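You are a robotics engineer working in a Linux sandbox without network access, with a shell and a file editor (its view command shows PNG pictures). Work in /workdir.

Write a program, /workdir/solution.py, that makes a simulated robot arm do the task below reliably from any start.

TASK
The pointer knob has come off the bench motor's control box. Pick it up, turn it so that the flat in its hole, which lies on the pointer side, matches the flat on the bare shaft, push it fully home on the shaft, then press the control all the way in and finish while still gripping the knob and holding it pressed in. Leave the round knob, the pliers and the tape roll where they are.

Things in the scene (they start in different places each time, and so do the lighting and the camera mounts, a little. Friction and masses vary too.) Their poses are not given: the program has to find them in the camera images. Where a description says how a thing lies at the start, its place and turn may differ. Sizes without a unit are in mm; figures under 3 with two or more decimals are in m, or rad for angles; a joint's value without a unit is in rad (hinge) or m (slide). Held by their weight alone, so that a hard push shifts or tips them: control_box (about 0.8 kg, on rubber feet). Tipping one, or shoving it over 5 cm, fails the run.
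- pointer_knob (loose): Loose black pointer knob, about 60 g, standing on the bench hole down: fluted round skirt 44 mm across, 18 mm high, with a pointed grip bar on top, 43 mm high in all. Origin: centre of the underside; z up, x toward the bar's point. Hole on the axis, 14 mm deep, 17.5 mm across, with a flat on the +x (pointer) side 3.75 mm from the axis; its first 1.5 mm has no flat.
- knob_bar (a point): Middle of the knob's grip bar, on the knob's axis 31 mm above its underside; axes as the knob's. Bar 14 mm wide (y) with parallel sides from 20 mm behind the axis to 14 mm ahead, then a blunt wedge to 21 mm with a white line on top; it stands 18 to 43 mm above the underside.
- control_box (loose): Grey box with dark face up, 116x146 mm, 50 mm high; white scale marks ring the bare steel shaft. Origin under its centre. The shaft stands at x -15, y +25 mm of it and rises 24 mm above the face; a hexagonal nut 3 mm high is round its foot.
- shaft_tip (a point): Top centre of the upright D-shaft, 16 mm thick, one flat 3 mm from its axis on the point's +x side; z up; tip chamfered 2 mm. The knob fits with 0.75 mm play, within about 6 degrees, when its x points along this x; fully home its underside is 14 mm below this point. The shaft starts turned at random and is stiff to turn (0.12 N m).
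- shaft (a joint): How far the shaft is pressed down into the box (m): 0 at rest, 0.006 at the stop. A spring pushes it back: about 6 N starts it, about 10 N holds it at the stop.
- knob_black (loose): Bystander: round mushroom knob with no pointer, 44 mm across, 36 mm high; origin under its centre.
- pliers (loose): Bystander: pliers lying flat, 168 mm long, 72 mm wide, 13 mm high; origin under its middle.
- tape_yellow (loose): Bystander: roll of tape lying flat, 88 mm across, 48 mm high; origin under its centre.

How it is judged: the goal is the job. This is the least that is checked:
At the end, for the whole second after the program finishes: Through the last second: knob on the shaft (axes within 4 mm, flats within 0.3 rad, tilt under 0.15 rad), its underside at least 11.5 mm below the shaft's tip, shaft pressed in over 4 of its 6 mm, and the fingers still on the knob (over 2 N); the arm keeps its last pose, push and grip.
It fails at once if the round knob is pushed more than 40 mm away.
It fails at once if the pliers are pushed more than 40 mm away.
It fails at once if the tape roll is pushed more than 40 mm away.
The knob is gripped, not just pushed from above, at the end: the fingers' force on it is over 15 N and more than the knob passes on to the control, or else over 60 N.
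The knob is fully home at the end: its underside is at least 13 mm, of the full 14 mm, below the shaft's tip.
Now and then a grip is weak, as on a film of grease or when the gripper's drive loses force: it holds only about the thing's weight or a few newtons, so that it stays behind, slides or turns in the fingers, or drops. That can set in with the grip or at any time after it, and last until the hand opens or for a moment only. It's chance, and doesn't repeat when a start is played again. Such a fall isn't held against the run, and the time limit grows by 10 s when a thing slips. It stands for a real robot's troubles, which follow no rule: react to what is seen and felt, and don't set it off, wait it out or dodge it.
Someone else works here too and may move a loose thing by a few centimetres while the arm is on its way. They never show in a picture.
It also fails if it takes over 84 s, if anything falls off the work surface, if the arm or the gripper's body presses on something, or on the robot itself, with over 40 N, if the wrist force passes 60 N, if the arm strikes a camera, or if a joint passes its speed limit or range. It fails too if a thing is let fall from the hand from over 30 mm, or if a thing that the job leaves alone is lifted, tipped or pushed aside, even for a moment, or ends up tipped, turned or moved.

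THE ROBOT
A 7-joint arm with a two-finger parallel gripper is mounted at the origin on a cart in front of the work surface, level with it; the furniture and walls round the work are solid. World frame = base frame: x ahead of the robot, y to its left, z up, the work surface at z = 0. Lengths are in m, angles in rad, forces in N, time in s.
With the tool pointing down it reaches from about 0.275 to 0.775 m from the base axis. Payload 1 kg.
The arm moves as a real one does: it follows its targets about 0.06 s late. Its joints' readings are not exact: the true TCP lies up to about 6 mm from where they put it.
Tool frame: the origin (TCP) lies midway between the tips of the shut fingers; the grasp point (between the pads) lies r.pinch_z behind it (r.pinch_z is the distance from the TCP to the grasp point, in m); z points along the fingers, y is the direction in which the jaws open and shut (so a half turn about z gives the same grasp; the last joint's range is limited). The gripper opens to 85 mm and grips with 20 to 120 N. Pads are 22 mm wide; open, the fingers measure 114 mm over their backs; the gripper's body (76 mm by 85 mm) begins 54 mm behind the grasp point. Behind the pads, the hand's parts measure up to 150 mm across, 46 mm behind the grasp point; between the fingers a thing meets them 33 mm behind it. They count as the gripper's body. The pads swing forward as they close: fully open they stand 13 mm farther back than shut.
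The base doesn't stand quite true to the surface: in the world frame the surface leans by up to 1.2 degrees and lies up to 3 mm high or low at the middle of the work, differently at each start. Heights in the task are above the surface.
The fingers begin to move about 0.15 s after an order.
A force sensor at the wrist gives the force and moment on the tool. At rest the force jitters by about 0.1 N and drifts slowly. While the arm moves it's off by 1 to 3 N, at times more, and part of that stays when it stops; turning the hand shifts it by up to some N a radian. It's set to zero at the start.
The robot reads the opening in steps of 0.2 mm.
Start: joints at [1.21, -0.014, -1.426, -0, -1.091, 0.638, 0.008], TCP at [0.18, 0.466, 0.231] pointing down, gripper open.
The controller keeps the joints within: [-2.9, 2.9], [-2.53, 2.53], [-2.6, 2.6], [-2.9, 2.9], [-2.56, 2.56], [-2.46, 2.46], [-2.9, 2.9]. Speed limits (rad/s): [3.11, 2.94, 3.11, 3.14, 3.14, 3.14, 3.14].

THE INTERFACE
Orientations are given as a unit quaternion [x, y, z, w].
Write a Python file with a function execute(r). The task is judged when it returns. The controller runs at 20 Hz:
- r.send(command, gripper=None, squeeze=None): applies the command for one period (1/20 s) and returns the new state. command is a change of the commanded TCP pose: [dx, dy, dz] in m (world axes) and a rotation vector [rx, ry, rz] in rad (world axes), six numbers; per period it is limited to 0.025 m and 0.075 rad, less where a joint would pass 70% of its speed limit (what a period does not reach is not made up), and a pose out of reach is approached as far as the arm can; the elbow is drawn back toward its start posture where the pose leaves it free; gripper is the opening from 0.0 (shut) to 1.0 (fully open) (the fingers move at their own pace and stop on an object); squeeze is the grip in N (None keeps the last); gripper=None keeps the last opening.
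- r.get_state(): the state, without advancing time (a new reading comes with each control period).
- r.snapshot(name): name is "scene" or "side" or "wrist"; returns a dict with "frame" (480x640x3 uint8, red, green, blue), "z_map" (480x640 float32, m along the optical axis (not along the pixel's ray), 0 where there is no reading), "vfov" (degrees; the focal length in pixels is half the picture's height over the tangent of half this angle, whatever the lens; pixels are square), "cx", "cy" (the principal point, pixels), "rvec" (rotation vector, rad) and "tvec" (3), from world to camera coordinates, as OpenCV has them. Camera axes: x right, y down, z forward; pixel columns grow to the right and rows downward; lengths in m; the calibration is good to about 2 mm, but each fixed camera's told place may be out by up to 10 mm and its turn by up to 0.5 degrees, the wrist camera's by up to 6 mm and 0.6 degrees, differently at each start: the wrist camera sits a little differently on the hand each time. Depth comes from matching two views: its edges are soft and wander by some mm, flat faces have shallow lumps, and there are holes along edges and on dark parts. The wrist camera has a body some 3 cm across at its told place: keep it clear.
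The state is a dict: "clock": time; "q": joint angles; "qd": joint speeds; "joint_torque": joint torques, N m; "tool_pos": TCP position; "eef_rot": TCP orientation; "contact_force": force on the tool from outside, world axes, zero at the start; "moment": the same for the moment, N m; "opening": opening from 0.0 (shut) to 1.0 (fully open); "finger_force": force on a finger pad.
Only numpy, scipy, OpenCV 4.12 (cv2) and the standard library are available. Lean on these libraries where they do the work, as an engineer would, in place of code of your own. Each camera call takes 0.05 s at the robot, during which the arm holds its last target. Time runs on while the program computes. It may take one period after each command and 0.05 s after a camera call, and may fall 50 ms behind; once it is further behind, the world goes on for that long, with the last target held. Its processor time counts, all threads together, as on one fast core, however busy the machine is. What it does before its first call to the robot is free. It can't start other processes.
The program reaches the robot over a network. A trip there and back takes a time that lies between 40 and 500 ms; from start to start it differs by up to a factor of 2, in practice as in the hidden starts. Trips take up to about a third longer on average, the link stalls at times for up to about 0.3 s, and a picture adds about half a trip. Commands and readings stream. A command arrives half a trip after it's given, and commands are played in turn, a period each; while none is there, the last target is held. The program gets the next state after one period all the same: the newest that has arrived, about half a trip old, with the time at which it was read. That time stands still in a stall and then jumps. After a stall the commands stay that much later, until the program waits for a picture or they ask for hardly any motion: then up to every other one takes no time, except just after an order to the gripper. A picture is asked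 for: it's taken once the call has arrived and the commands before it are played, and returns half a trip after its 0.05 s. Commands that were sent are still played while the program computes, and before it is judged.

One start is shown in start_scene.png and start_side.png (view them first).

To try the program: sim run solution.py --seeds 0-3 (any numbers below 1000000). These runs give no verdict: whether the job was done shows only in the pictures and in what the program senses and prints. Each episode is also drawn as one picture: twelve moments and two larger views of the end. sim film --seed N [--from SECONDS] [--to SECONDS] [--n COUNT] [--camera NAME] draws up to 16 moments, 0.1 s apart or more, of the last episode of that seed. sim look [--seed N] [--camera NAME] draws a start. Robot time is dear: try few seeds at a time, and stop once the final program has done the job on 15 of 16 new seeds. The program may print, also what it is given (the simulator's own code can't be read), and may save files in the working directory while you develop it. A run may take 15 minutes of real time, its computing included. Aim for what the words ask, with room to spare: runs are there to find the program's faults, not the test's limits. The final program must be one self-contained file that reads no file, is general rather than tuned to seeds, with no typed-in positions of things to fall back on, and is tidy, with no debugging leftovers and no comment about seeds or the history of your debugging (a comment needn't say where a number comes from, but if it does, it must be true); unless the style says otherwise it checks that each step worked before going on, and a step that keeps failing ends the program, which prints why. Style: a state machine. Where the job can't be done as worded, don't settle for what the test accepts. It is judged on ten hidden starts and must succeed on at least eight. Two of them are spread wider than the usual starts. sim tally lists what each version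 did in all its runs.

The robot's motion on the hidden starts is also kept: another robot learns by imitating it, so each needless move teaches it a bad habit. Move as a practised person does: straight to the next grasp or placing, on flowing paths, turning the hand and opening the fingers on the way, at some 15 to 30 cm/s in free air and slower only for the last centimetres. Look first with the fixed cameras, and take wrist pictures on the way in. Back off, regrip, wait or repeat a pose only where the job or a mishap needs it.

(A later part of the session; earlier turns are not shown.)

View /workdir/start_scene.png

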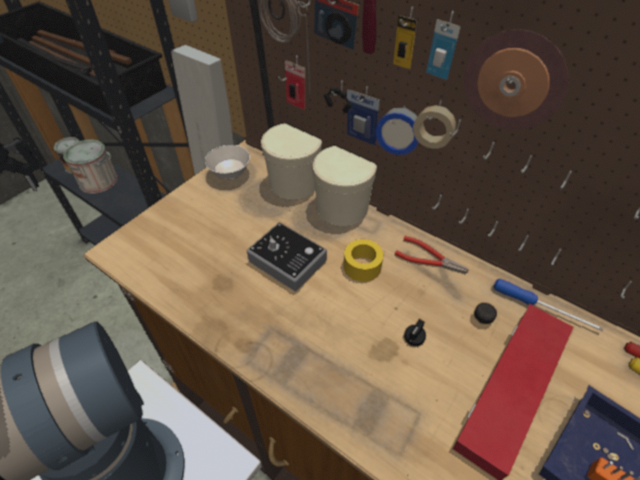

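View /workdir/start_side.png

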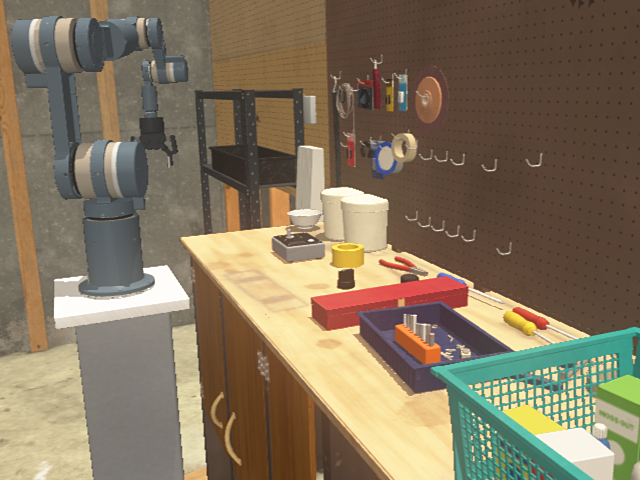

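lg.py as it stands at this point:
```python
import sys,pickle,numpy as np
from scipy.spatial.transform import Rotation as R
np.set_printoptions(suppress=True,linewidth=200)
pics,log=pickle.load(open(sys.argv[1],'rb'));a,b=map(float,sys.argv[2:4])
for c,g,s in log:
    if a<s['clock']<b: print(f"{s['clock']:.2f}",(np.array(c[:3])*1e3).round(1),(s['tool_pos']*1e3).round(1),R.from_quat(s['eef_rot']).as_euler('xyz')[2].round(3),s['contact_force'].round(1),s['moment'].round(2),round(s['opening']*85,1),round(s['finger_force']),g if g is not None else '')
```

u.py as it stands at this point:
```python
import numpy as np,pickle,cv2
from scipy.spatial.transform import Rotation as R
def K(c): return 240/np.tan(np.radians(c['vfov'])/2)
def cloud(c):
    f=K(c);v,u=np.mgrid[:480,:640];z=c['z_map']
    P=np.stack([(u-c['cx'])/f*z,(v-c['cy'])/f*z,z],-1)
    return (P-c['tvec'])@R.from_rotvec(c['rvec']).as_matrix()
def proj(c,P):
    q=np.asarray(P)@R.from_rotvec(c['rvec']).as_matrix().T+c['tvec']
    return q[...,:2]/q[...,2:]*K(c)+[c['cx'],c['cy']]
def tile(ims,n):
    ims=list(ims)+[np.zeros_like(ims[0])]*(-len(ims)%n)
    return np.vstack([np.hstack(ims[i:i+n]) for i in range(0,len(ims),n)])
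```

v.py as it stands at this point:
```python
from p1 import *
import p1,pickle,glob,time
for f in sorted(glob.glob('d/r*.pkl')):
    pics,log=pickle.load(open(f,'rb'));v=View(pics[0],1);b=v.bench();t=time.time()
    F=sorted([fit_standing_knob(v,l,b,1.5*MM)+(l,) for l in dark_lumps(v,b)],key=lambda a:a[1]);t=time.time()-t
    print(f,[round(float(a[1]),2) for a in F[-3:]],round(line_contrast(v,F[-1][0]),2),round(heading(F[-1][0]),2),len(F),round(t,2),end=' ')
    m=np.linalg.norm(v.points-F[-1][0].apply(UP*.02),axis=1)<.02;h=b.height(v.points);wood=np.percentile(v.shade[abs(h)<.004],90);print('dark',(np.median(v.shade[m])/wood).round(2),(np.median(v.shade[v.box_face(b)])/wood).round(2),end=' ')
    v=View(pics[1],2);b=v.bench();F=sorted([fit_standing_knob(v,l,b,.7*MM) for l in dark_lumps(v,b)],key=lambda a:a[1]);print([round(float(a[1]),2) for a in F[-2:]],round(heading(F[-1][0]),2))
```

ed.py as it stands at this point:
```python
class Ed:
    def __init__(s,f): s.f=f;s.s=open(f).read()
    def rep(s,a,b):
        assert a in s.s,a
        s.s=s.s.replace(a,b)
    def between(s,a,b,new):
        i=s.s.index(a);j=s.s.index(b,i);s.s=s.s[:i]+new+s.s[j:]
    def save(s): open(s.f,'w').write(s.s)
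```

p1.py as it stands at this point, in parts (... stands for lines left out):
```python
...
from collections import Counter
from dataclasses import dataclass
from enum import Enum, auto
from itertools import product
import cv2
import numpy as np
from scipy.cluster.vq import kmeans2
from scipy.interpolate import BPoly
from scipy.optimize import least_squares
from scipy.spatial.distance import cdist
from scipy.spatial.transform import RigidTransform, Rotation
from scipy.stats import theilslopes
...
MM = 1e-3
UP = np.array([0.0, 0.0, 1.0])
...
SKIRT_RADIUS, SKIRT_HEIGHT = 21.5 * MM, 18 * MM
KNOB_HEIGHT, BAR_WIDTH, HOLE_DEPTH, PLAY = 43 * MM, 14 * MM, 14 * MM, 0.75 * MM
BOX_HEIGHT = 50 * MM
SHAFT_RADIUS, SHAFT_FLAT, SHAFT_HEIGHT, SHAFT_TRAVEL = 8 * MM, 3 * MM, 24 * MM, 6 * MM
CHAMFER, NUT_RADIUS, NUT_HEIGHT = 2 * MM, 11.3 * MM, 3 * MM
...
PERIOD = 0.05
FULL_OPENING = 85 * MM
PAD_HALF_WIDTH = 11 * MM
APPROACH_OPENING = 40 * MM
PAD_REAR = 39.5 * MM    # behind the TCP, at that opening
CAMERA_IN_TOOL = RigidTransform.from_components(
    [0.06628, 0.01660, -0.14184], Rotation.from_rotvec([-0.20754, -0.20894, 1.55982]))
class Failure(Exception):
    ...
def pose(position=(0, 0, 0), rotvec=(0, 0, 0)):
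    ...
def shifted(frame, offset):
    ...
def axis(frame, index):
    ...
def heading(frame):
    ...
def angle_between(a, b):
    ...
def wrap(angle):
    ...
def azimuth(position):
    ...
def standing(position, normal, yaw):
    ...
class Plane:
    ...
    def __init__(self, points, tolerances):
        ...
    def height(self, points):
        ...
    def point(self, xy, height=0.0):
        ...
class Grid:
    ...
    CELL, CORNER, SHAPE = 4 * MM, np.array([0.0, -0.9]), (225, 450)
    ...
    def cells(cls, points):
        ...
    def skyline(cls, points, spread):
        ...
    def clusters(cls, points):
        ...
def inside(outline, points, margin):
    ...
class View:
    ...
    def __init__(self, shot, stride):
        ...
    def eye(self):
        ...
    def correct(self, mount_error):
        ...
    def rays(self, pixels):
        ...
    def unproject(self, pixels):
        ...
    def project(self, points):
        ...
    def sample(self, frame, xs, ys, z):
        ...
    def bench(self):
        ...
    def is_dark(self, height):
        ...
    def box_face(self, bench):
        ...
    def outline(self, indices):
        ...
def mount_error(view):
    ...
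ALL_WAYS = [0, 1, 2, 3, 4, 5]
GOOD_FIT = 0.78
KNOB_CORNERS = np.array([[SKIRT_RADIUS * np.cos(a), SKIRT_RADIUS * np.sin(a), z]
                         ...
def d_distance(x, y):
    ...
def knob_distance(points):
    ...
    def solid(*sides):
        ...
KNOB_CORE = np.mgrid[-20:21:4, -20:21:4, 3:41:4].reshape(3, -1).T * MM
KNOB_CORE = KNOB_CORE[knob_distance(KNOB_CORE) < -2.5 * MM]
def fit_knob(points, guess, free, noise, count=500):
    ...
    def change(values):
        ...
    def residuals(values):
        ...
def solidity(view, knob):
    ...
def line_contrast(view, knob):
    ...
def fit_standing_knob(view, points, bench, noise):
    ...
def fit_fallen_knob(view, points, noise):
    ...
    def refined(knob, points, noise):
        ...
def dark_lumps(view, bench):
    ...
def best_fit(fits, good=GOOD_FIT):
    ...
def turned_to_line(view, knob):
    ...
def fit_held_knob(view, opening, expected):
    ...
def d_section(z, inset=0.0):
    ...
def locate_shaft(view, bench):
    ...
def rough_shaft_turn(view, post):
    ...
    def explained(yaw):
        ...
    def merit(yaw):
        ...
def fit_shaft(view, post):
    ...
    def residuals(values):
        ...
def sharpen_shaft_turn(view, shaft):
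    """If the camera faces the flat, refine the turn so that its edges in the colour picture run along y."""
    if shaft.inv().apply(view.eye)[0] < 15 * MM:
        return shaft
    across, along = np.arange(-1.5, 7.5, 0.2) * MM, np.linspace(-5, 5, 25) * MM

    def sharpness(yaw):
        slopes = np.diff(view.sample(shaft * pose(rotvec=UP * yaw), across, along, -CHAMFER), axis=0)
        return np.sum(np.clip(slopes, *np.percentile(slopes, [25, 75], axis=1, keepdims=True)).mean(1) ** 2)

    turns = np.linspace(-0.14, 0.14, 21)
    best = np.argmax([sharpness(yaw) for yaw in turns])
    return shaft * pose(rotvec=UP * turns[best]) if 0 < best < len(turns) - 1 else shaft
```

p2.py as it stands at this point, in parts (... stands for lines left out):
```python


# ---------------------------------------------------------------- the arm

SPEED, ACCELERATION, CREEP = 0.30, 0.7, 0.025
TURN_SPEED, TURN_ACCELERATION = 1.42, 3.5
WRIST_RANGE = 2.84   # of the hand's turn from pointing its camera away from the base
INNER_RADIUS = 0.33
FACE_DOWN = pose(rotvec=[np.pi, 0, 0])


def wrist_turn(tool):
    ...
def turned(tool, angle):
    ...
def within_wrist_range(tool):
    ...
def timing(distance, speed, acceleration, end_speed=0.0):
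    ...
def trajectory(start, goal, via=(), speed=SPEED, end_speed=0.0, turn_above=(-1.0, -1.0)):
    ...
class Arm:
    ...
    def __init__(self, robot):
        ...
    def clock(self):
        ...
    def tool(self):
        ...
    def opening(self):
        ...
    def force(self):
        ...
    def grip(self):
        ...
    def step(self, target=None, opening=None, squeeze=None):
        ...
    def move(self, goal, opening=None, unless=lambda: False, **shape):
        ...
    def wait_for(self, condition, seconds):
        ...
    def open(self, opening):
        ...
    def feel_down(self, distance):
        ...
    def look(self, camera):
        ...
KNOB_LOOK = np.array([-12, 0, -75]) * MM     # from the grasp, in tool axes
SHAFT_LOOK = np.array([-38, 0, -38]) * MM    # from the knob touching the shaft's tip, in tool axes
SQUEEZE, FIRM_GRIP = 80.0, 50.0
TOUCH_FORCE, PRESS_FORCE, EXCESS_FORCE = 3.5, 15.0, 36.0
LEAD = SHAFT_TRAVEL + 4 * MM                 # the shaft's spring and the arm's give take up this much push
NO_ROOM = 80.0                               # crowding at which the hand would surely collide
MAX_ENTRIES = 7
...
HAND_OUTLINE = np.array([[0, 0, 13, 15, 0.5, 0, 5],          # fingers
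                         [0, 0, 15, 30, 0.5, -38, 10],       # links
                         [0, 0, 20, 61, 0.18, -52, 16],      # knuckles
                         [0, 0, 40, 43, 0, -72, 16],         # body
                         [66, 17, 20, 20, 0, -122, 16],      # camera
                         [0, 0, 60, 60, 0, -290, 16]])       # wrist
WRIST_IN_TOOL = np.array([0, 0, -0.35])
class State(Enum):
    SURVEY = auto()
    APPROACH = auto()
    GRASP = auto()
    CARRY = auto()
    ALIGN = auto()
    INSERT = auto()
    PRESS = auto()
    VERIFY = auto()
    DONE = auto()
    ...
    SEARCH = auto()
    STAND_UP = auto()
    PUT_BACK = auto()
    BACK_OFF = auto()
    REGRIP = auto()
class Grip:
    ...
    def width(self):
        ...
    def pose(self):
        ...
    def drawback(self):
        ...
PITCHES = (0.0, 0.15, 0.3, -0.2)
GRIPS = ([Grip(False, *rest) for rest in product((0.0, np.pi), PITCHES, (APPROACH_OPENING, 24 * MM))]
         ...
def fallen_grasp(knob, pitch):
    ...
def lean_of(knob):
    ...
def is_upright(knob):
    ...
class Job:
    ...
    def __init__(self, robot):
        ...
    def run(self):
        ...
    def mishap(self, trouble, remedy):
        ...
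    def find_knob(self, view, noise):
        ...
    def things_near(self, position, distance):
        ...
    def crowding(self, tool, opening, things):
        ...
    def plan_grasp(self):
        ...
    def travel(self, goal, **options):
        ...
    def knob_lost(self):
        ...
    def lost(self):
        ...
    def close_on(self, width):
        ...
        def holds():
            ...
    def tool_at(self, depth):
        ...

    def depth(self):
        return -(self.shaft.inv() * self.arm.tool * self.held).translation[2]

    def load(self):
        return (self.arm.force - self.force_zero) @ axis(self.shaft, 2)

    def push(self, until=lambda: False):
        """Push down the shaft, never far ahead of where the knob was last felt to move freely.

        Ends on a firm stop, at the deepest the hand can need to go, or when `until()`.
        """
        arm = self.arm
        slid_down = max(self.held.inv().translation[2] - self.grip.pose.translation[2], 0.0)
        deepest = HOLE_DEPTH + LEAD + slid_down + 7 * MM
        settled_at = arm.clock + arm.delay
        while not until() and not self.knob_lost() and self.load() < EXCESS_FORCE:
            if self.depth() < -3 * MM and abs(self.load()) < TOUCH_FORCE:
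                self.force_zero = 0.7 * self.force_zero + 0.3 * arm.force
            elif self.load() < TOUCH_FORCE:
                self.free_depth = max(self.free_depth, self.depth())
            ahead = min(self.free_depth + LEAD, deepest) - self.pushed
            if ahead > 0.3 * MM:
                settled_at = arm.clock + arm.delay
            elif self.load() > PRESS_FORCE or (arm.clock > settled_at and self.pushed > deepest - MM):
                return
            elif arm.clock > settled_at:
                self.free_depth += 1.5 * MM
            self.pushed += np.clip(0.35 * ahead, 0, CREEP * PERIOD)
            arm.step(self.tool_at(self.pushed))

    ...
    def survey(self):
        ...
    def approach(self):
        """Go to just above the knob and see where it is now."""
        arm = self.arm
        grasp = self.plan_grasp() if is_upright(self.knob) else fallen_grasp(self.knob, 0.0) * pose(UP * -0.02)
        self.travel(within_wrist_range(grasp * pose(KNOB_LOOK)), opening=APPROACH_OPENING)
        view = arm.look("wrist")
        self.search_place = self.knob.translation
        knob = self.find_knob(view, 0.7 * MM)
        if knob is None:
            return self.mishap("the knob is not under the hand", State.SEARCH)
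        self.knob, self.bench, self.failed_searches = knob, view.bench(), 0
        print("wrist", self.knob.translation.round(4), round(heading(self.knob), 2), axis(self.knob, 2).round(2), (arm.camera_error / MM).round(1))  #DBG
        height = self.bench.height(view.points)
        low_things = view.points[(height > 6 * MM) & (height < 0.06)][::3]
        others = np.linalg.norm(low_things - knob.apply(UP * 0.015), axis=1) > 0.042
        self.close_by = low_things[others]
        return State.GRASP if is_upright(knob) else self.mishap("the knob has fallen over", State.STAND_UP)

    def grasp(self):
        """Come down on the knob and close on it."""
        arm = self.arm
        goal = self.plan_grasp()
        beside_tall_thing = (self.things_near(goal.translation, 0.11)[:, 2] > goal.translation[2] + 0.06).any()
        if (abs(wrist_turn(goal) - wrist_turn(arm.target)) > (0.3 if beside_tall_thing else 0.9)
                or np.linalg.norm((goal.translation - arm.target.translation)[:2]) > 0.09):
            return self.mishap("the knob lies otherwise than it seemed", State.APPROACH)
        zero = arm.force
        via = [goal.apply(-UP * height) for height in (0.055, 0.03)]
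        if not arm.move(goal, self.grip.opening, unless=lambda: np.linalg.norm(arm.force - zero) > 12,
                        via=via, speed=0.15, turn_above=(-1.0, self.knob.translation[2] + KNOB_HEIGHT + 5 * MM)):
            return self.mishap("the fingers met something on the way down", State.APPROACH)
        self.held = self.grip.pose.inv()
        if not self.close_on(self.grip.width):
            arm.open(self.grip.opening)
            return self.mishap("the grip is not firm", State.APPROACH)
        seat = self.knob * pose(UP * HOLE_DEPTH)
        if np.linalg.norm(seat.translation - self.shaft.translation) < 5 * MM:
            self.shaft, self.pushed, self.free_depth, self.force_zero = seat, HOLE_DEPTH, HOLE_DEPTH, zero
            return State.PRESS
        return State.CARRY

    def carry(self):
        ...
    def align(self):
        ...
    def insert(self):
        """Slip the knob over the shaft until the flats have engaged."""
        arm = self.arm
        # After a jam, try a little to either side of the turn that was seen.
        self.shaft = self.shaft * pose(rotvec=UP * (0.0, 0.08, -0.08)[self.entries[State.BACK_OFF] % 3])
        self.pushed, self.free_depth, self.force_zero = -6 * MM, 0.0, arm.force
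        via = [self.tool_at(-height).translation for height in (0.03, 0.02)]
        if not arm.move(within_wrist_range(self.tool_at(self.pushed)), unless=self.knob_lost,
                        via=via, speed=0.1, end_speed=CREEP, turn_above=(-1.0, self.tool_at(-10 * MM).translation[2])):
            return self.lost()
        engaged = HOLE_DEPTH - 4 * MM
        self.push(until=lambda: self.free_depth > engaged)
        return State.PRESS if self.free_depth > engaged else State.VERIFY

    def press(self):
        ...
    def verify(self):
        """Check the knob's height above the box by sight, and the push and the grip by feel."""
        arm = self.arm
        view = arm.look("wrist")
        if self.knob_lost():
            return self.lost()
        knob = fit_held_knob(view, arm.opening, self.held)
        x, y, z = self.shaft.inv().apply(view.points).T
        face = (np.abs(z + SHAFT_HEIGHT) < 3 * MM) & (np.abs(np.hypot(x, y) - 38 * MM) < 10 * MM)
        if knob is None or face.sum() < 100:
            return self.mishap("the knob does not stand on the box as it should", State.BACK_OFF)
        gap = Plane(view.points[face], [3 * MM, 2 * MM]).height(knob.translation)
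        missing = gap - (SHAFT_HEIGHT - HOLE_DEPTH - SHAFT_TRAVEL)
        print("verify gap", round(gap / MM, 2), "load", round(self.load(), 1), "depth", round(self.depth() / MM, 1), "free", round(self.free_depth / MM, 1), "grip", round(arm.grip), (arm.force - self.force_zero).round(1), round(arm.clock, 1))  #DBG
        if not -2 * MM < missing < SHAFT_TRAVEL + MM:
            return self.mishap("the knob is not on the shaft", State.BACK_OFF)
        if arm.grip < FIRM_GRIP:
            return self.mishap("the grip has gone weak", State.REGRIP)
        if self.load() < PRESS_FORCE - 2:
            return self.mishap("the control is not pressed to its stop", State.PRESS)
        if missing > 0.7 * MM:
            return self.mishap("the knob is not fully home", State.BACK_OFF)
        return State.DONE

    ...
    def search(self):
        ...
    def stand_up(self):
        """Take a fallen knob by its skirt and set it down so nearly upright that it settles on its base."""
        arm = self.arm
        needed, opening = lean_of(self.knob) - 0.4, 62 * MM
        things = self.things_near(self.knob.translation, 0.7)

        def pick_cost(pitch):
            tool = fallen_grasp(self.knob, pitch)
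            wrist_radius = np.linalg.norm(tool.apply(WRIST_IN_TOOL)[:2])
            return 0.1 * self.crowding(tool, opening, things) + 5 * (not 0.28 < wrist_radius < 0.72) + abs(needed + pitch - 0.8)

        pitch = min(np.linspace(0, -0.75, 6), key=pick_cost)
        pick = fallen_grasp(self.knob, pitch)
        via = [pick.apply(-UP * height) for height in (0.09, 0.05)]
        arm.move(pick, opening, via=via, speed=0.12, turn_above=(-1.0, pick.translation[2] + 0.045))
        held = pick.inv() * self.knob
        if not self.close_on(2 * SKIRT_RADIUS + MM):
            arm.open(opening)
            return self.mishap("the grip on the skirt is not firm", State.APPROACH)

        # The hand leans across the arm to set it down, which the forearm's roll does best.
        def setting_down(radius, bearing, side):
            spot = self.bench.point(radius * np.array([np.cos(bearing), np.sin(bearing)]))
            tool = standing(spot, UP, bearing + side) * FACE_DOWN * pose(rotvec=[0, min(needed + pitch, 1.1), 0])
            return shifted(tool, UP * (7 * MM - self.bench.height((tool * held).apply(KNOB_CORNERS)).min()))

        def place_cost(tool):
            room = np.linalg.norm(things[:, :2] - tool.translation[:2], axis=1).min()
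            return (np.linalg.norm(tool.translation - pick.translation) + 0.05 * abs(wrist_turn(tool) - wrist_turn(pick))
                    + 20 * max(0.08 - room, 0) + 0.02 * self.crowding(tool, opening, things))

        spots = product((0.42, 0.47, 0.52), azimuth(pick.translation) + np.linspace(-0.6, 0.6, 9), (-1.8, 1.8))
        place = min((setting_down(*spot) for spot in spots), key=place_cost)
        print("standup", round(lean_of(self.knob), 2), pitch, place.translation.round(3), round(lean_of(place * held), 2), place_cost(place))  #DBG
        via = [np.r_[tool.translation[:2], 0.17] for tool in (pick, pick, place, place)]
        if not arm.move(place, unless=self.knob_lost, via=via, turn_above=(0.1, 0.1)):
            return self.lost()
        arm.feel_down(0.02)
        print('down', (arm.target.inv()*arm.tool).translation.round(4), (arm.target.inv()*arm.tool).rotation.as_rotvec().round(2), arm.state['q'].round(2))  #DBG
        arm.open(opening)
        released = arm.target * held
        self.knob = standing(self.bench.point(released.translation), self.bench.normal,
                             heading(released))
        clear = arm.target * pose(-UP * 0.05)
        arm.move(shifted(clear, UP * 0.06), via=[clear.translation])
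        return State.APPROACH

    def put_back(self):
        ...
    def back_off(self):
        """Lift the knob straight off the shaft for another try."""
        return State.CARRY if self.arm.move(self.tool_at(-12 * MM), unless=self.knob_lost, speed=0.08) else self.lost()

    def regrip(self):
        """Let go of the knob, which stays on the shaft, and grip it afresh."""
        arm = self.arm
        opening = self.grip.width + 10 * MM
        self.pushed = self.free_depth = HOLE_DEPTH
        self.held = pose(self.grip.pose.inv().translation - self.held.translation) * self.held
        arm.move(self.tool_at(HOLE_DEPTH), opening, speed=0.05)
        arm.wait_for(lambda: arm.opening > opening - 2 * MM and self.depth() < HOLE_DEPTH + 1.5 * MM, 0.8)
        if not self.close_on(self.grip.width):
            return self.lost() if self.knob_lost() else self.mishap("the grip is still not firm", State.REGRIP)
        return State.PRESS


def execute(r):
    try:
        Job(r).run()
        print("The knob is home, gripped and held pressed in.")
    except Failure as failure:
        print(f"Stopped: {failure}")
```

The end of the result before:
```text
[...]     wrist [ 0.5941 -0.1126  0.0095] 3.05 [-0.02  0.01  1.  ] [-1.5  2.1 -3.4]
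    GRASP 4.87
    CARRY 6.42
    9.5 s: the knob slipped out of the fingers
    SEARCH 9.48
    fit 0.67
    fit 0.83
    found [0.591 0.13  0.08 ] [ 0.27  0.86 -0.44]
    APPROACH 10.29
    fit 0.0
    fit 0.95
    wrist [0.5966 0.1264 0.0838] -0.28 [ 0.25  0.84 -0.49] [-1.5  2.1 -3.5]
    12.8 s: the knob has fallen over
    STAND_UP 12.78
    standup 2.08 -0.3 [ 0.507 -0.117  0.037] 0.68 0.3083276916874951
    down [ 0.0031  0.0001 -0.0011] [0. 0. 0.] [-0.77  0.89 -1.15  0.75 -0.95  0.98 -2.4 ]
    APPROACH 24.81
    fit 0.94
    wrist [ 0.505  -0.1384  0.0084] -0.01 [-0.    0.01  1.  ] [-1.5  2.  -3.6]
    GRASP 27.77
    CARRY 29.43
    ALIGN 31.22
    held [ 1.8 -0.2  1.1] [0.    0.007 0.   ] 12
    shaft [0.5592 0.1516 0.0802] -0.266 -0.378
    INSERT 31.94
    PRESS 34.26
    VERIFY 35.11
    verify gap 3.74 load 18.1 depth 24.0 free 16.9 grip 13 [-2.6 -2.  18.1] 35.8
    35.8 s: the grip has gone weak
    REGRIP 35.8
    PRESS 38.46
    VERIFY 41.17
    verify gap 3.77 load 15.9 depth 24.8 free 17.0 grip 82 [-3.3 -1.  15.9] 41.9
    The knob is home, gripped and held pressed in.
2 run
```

```bash
cd /workdir; python3 lg.py d/r22542638.pkl 35.5 41.5 | awk 'NR%3==0'; cat > v.py <<'E'
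from p1 import *
from u import tile
import pickle,glob
ims=[]
for f in sorted(glob.glob('d/r*.pkl')):
    pics,log=pickle.load(open(f,'rb'))
    for c in pics:
        if c['name']!='wrist' or not .1<c['s']['opening']<.2 or c['s']['tool_pos'][2]<.115: continue
        v=View(c,2);b=v.bench();p=locate_shaft(v,b);s=None if p is None else fit_shaft(v,p)
        if s is None: print('fail',f);continue
        s2=sharpen_shaft_turn(v,s)
        g=np.linspace(13,-13,230)*MM;im=v.sample(s2,g,g,-CHAMFER);im=cv2.cvtColor(cv2.normalize(im,None,0,255,cv2.NORM_MINMAX).astype('u1'),8)
        for q in d_section(0): cv2.circle(im,(int(115-q[1]/MM*230/26),int(115-q[0]/MM*230/26)),1,(0,0,255),-1)
        cv2.line(im,(0,70),(230,70),(255,128,0));cv2.putText(im,f'{np.degrees(heading(s2)-heading(s)):.1f} {s.inv().apply(v.eye)[0]*1e3:.0f}',(5,20),0,.6,(0,255,0),2);ims.append(im)
cv2.imwrite('a.png',tile(ims,8))
E
OMP_NUM_THREADS=1 python3 v.py
```

View /workdir/a.png

```text
35.93 [ 0.2 -0.1  2.2] [558.6 152.8  78.1] -0.378 [-3.5 -3.5 17.6] [-0.44  0.46 -0.01] 13.9 13 
36.10 [ 0.2 -0.1  2.2] [558.6 152.8  78.1] -0.378 [-3.4 -3.5 17.5] [-0.45  0.46 -0.  ] 13.9 13 
36.25 [0. 0. 0.] [558.6 152.8  78.1] -0.378 [-3.5 -3.5 17.5] [-0.45  0.46 -0.01] 13.9 13 
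36.40 [0. 0. 0.] [558.7 152.6  78.1] -0.378 [-1.5 -1.  13.8] [0.1  0.05 0.01] 17.3 7 
36.56 [0. 0. 0.] [558.7 152.2  80.1] -0.379 [-0.6  0.3  7.4] [ 0.34 -0.04  0.01] 23.8 4 
36.71 [0. 0. 0.] [558.8 152.   83.1] -0.379 [-1.5 -0.1  5.3] [0.25 0.15 0.  ] 24.1 3 
36.85 [0. 0. 0.] [558.8 152.   83.1] -0.379 [-1.4  0.   5. ] [ 0.29  0.12 -0.  ] 24.1 3 
36.99 [0. 0. 0.] [558.8 152.   83.1] -0.379 [-1.3 -0.1  5. ] [0.28 0.12 0.  ] 24.1 3 
37.16 [0. 0. 0.] [558.8 152.   83.1] -0.379 [-1.4 -0.   5.1] [ 0.28  0.12 -0.  ] 24.1 3 
37.31 [0. 0. 0.] [558.8 152.   83.1] -0.379 [-1.3  0.   5.2] [ 0.29  0.11 -0.  ] 24.1 3 
37.45 [0. 0. 0.] [558.8 152.   83.1] -0.379 [-1.3 -0.   5.1] [ 0.29  0.12 -0.  ] 24.1 3 
37.58 [0. 0. 0.] [558.8 152.   83.1] -0.379 [-1.3 -0.1  5.2] [0.29 0.11 0.  ] 24.1 3 
37.74 [0. 0. 0.] [558.8 152.   83.1] -0.379 [-1.3  0.   5.2] [0.29 0.12 0.  ] 24.1 3 
37.89 [0. 0. 0.] [558.8 152.   83.1] -0.379 [-1.4 -0.   5.1] [0.28 0.11 0.  ] 24.1 3 
38.04 [0. 0. 0.] [558.7 152.   83.1] -0.379 [-0.8  0.2  5.1] [0.31 0.01 0.  ] 24.1 3 
38.18 [0. 0. 0.] [558.7 152.   83.1] -0.379 [-0.8  0.1  5.1] [ 0.31  0.01 -0.  ] 24.1 3 
38.35 [0. 0. 0.] [558.7 152.   83.1] -0.379 [-1.2 -0.9  5. ] [0.1  0.03 0.  ] 22.7 3 
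38.51 [ 0.  -0.  -1.2] [558.6 151.8  83. ] -0.38 [-0.5 -1.4  5.4] [ 0.02 -0.04  0.01] 12.4 80 
38.64 [ 0.  -0.  -1.2] [558.7 151.8  83.1] -0.38 [-0.6 -1.2  5.6] [ 0.05 -0.03  0.01] 12.4 80 
38.80 [ 0.  -0.  -0.9] [558.7 151.8  83. ] -0.38 [-0.6 -1.3  5.5] [ 0.05 -0.04  0.01] 12.4 80 
38.94 [ 0.  -0.  -0.2] [558.7 151.8  83. ] -0.38 [-0.6 -1.3  5.6] [ 0.05 -0.03  0.01] 12.4 80 
39.10 [ 0.  -0.  -0.1] [558.7 151.8  83. ] -0.38 [-0.9 -1.3  5.7] [ 0.02  0.04 -0.  ] 12.4 80 
39.26 [ 0. -0. -0.] [559.1 151.9  82.5] -0.38 [-2.4 -1.8  5.9] [-0.08  0.3   0.  ] 12.4 80 
39.38 [ 0. -0. -0.] [559.1 151.9  81.1] -0.38 [-2.3 -1.7  6.7] [-0.11  0.27  0.01] 12.4 80 
39.53 [ 0. -0. -0.] [559.1 151.9  80.6] -0.38 [-2.6 -1.9  7.4] [-0.14  0.31  0.  ] 12.4 80 
39.70 [ 0. -0. -0.] [559.2 151.9  80.5] -0.38 [-2.7 -2.   7.3] [-0.14  0.33  0.  ] 12.4 80 
39.73 [ 0.  -0.  -0.2] [559.2 151.9  80.5] -0.38 [-2.7 -2.   7.6] [-0.15  0.33 -0.  ] 12.4 80 
39.99 [ 0.  -0.  -0.1] [559.2 151.9  80.5] -0.38 [-2.7 -2.   7.6] [-0.15  0.34  0.  ] 12.4 80 
40.14 [ 0. -0. -0.] [559.2 151.9  80.5] -0.38 [-2.6 -2.1  7.4] [-0.15  0.34  0.  ] 12.4 80 
40.30 [ 0. -0. -0.] [559.2 151.9  80.5] -0.38 [-2.8 -2.   7.5] [-0.15  0.34 -0.  ] 12.4 80 
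40.45 [ 0. -0. -0.] [559.2 152.   79.5] -0.38 [-2.6 -1.9  8.1] [-0.18  0.35 -0.01] 12.4 81 
40.60 [ 0.  -0.  -0.3] [559.2 152.   79. ] -0.38 [-2.6 -2.2  8.6] [-0.19  0.34  0.  ] 12.4 81 
40.75 [ 0.  -0.  -0.1] [559.2 152.   79. ] -0.38 [-2.5 -2.3  8.6] [-0.18  0.34 -0.  ] 12.4 81 
40.90 [ 0. -0. -0.] [559.2 152.   79. ] -0.379 [-2.4 -2.3  8.6] [-0.19  0.33  0.  ] 12.4 81 
41.03 [ 0. -0. -0.] [559.2 152.   79. ] -0.38 [-3.  -2.6  8.7] [-0.22  0.43  0.  ] 12.4 81 
41.17 [ 0. -0. -0.] [559.3 152.   78.4] -0.379 [-3.9 -2.4 15.3] [-0.24  0.63 -0.01] 12.4 82
```

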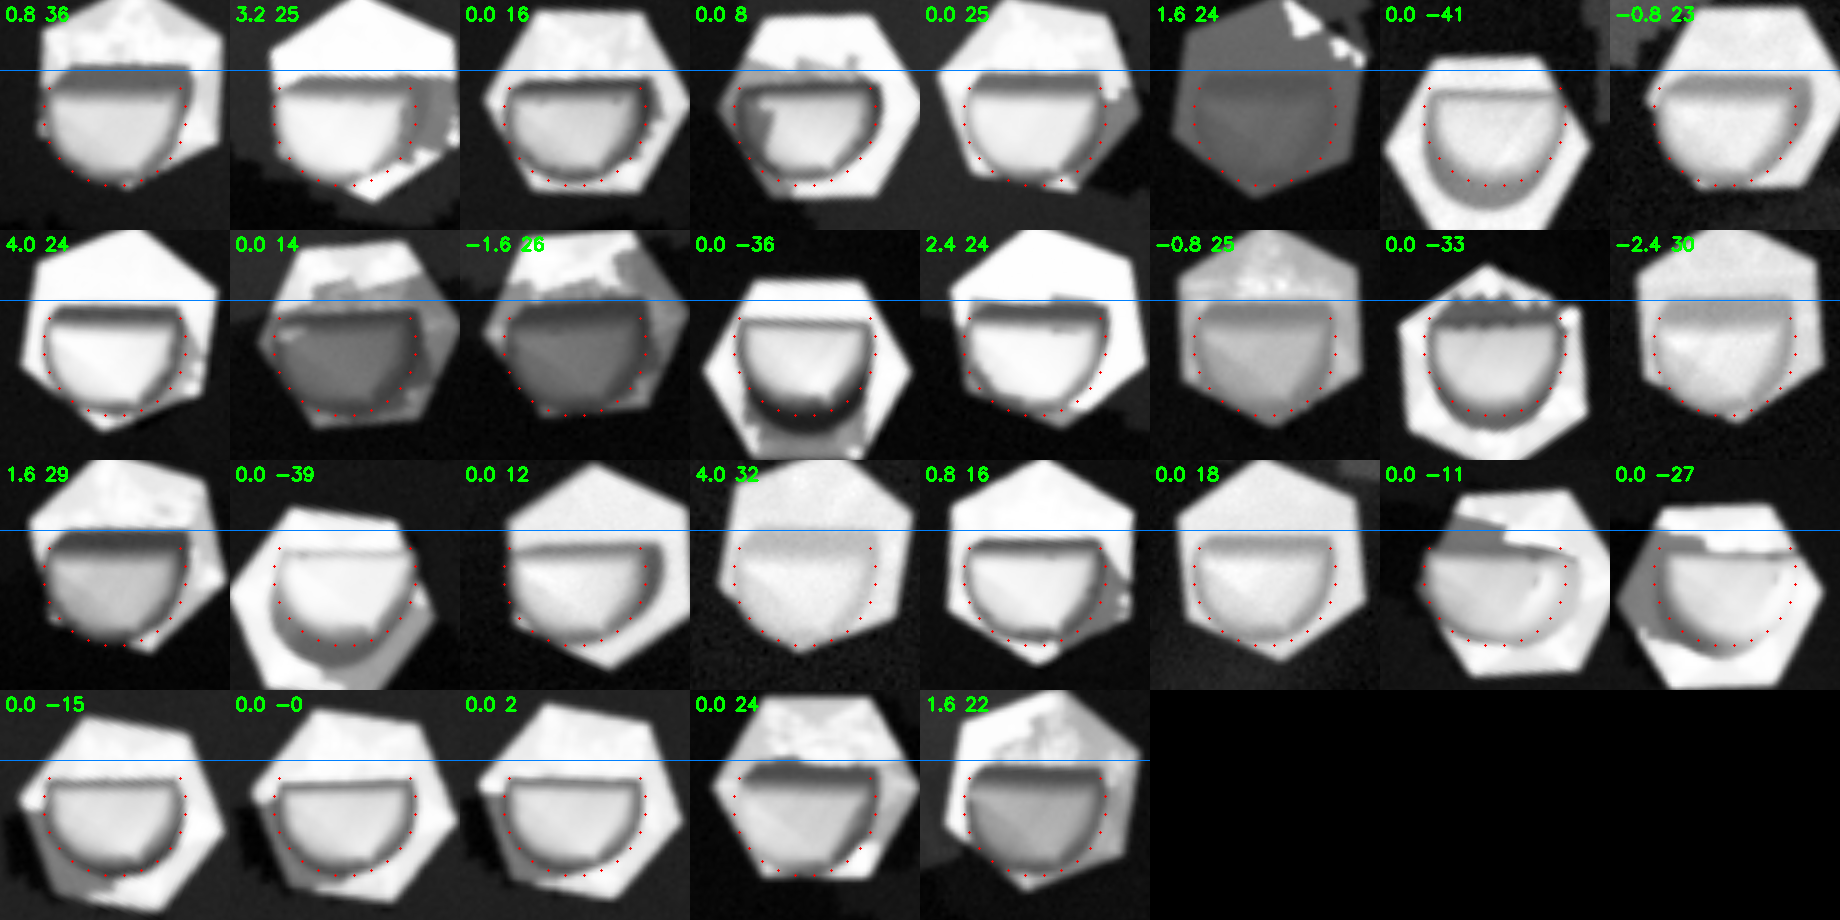

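```bash
cd /workdir; python3 - <<'E'
from ed import Ed
e=Ed('p1.py')
e.between("    turns = np.linspace(-0.14","else shaft\n",'''    # A jagged shadow can mislead this, so it may only move the turn by as much as the depth is in doubt.
    turns = np.linspace(-0.14, 0.14, 21)
    best = np.argmax([sharpness(yaw) for yaw in turns])
    return shaft * pose(rotvec=UP * np.clip(turns[best], -0.06, 0.06)) if 0 < best < len(turns) - 1 ''')
e.rep("[0] < 15 * MM:","[0] < 0:")
e.save()
e=Ed('p2.py')
e.between("        self.pushed = self.free_depth = HOLE_DEPTH\n        self.held = pose","        return State.PRESS\n\n\ndef exec",'''        self.held = shifted(self.held, self.grip.pose.inv().translation - self.held.translation)
        self.pushed = HOLE_DEPTH - 4 * MM    # the arm lags some mm when it reverses under load
        arm.move(self.tool_at(self.pushed), opening, speed=0.05)
        arm.wait_for(lambda: arm.opening > opening - 2 * MM and self.depth() < HOLE_DEPTH + 2 * MM, 0.5)
        if not self.close_on(self.grip.width):
            return self.lost() if self.knob_lost() else self.mishap("the grip is still not firm", State.REGRIP)
        self.free_depth = self.depth()
''')
e.rep("self.free_depth += 1.5 * MM","self.free_depth += (2.5 if self.load() < PRESS_FORCE - 4 else 1.2) * MM")
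e.rep("self.tool_at(-12 * MM)","self.tool_at(-18 * MM)")
e.rep("0, CREEP * PERIOD)","0, self.creep_speed() * PERIOD)");e.rep("end_speed=CREEP","end_speed=self.creep_speed()")
e.rep("SPEED, ACCELERATION, CREEP = 0.30, 0.7, 0.025","SPEED, ACCELERATION = 0.30, 0.7")
e.rep("    def push(self",'''    def creep_speed(self):
        """As fast as the readings can keep up with."""
        return min(0.025, LEAD / self.arm.delay)

    def push(self''')
e.rep("pose(UP * -0.02)","pose(UP * -0.04)")
e.rep("        via = [pick.apply(-UP","        if self.crowding(pick, opening, things) > NO_ROOM:\n            raise Failure(\"there is no room for the hand round the fallen knob\")\n        via = [pick.apply(-UP")
e.rep("        return State.DONE",'''        print(f"The knob is home and held pressed in: {gap / MM:.1f} mm above the face, "
              f"push {self.load():.0f} N, grip {arm.grip:.0f} N.")
        return State.DONE''')
e.rep('        print("The knob is home, gripped and held pressed in.")\n','')
e.save()
E
cat > fE.py <<'E'

_sv=Job.survey
def sv(self):
    s=_sv(self); self.shaft=self.shaft*pose([0.038,0.005,0]); return s
Job.survey=sv
_vf=Job.verify
def vf(self):
    s=_vf(self)
    return State.REGRIP if self.entries[State.VERIFY]==1 else s
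Job.verify=vf
E
cat > fF.py <<'E'
GRIPS=[g for g in GRIPS if g.on_skirt]
E
cat p1.py p2.py fE.py rec.py > devA.py; cat p1.py p2.py fE.py fF.py rec.py > devB.py; sed 's/DROP=0.13/DROP=0.07/' fD.py | cat p1.py p2.py - rec.py > devD.py
F='drawn|^    (fit|heldfit)'
sim run devA.py --seeds 24 | grep -Ev "$F"; sim run devB.py --seeds 25 | grep -Ev "$F"; sim run devD.py --seeds 26,27 | grep -Ev "$F"
```

```text
seed 24: ran (23.39 s, 0.5 s of it while the program computed)
  peaks (forces smoothed over 0.04 s; joint_speed as a share of its limit): {'wrist_N': 21.59, 'joint_speed': 0.6}; upsets: ['pointer_knob was moved 35 mm at 2.4 s']
  printed:
    d/r22708658.pkl
    SURVEY 0.0
    scene [ 0.423  0.195 -0.004] -1.9 [ 0.551 -0.174  0.067] 0.26
    APPROACH 0.43
    Grip(on_skirt=False, turn=0.0, pitch=0.0, opening=0.04) 5.2
    wrist [0.399  0.1741 0.0059] -1.96 [-0.02 -0.01  1.  ] [ 4.2 -2.9  2.7]
    GRASP 3.97
    Grip(on_skirt=False, turn=0.0, pitch=0.0, opening=0.04) 2.9
    CARRY 5.65
    6.6 s: the knob slipped out of the fingers
    SEARCH 6.58
    found [ 0.392  0.18  -0.005] [-0.01 -0.01  1.  ]
    APPROACH 7.14
    Grip(on_skirt=False, turn=0.0, pitch=0.0, opening=0.04) 3.7
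    wrist [0.3978 0.1744 0.0059] -1.96 [-0.02 -0.01  1.  ] [ 4.3 -2.9  2.7]
    GRASP 8.78
    Grip(on_skirt=False, turn=0.0, pitch=0.0, opening=0.04) 3.0
    CARRY 10.22
    ALIGN 12.54
    held [-1.4  0.3  0.6] [ 0.     0.021 -0.   ] 79
    13.1 s: the shaft is not in clear view
    CARRY 13.12
    ALIGN 13.68
    held [-1.4  0.2  0.6] [-0.     0.016 -0.   ] 79
    shaft [ 0.5592 -0.1827  0.0771] 0.353 0.339
    INSERT 14.25
    PRESS 16.66
    VERIFY 17.31
    verify gap 3.59 load 20.5 depth 20.7 free 14.1 grip 82 [-5.4  0.1 20.4] 17.9
    The knob is home and held pressed in: 3.6 mm above the face, push 20 N, grip 82 N.
    REGRIP 17.95
    PRESS 19.43
    VERIFY 21.34
    verify gap 3.62 load 18.9 depth 15.7 free 11.9 grip 83 [-3.   1.4 18.9] 21.9
    The knob is home and held pressed in: 3.6 mm above the face, push 19 N, grip 83 N.
1 run
seed 25: ran (19.47 s, 0.3 s of it while the program computed)
  peaks (forces smoothed over 0.04 s; joint_speed as a share of its limit): {'wrist_N': 32.14, 'joint_speed': 0.36}
  printed:
    d/r22759129.pkl
    SURVEY 0.0
    scene [ 0.48  -0.31  -0.002] -1.04 [0.432 0.055 0.071] -0.79
    APPROACH 0.44
    Grip(on_skirt=True, turn=np.float64(0.5235987755982987), pitch=0.0, opening=0.062) 7.8
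    wrist [ 0.4863 -0.3052  0.0079] -1.05 [0.01 0.   1.  ] [-3.4 -2.3  0.6]
    GRASP 4.64
    Grip(on_skirt=True, turn=np.float64(0.5235987755982987), pitch=0.0, opening=0.062) 7.7
    CARRY 6.14
    ALIGN 8.08
    held [ 0.8  0.3 -0.2] [ 0.001  0.005 -0.007] 80
    8.7 s: the shaft is not in clear view
    CARRY 8.74
    ALIGN 9.35
    held [ 0.8  0.2 -0.1] [-0.     0.002 -0.008] 80
    shaft [0.44   0.061  0.0804] -0.368 -0.326
    INSERT 9.97
    PRESS 12.5
    VERIFY 13.21
    verify gap 3.68 load 24.8 depth 20.6 free 13.9 grip 83 [-5.9 -0.1 24.8] 13.9
    The knob is home and held pressed in: 3.7 mm above the face, push 25 N, grip 83 N.
    REGRIP 13.87
    PRESS 15.34
    VERIFY 17.36
    verify gap 3.6 load 25.5 depth 15.5 free 11.8 grip 82 [-6.2 -2.2 25.6] 18.0
    The knob is home and held pressed in: 3.6 mm above the face, push 26 N, grip 82 N.
1 run
seed 26: ran (26.57 s, 0.68 s of it while the program computed)
  peaks (forces smoothed over 0.04 s; joint_speed as a share of its limit): {'wrist_N': 16.6, 'joint_speed': 0.43}
  printed:
    d/r22803058.pkl
    SURVEY 0.0
    scene [ 0.524 -0.205 -0.008] 3.13 [0.422 0.136 0.065] -0.0
    APPROACH 0.35
    Grip(on_skirt=False, turn=0.0, pitch=0.0, opening=0.04) 5.3
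    wrist [ 0.5282 -0.2204  0.0041] 3.12 [-0.    0.01  1.  ] [-4.7  0.3 -0.3]
    GRASP 4.78
    Grip(on_skirt=False, turn=0.0, pitch=0.0, opening=0.04) 2.5
    CARRY 6.29
    7.3 s: the knob slipped out of the fingers
    SEARCH 7.34
    found [ 0.526 -0.205 -0.008] [0.01 0.   1.  ]
    APPROACH 7.9
    Grip(on_skirt=False, turn=0.0, pitch=0.0, opening=0.04) 3.0
    wrist [ 0.5285 -0.2208  0.004 ] 3.09 [-0.    0.01  1.  ] [-4.8  0.4 -0.5]
    GRASP 9.45
    Grip(on_skirt=False, turn=0.0, pitch=-0.2, opening=0.04) 3.1
    CARRY 11.44
    ALIGN 14.48
    15.1 s: the knob slipped out of the fingers
    SEARCH 15.08
    15.6 s: the knob is not to be seen
    SEARCH 15.62
    17.2 s: the knob is not to be seen
    SEARCH 17.18
    19.6 s: the knob is not to be seen
    SEARCH 19.6
    20.1 s: the knob is not to be seen
    SEARCH 20.14
    22.7 s: the knob is not to be seen
    SEARCH 22.68
    25.0 s: the knob is not to be seen
    SEARCH 25.03
    Stopped: SEARCH was tried 7 times; last trouble: the knob is not to be seen
seed 27: ran (37.02 s, 1.16 s of it while the program computed)
  peaks (forces smoothed over 0.04 s; joint_speed as a share of its limit): {'wrist_N': 32.14, 'joint_speed': 0.67}; upsets: ['pointer_knob was moved 32 mm at 1.8 s']
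  printed:
    d/r22803016.pkl
    SURVEY 0.0
    scene [ 0.449  0.174 -0.001] 1.55 [ 0.536 -0.08   0.071] 0.26
    APPROACH 0.34
    Grip(on_skirt=False, turn=0.0, pitch=0.0, opening=0.04) 1.9
    wrist [0.4218 0.1837 0.0068] 1.59 [-0.02 -0.02  1.  ] [-0.2  4.6  3.7]
    GRASP 2.98
    Grip(on_skirt=False, turn=0.0, pitch=0.0, opening=0.04) 0.8
    CARRY 4.48
    ALIGN 6.18
    6.7 s: the knob slipped out of the fingers
    SEARCH 6.72
    found [ 0.443 -0.042  0.018] [-0.04 -0.99 -0.1 ]
    APPROACH 7.19
    wrist [ 0.4383 -0.0528  0.0261] -3.05 [ 0.   -1.   -0.06] [-0.2  4.6  3.6]
    10.0 s: the knob has fallen over
    STAND_UP 10.02
    standup 1.63 0.0 [ 0.401 -0.124  0.029] 0.53 0.25193574431506005
    down [0.0045 0.001  0.0058] [-0.1  -0.08  0.15] [-0.95  0.56 -1.6   0.67 -1.05  0.73 -2.38]
    APPROACH 25.37
    Grip(on_skirt=False, turn=0.0, pitch=0.0, opening=0.04) 3.6
    resync [-0.00367289 -0.00322441  0.00181129] [-0.05379006 -0.04518711  0.08596592]
    wrist [ 0.3982 -0.1357  0.0023] -1.13 [-0.01 -0.01  1.  ] [-0.2  4.7  3.6]
    GRASP 28.57
    Grip(on_skirt=False, turn=0.0, pitch=0.0, opening=0.04) 1.2
    CARRY 30.01
    ALIGN 31.82
    held [-0.1 -0.5  1.8] [-0.     0.006  0.   ] 80
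    shaft [ 0.5375 -0.0894  0.0797] 0.309 0.281
    INSERT 32.28
    PRESS 34.35
    VERIFY 35.11
    verify gap 3.53 load 31.5 depth 20.7 free 13.6 grip 84 [-7.5  2.6 31.4] 35.6
    The knob is home and held pressed in: 3.5 mm above the face, push 32 N, grip 84 N.
2 run
```

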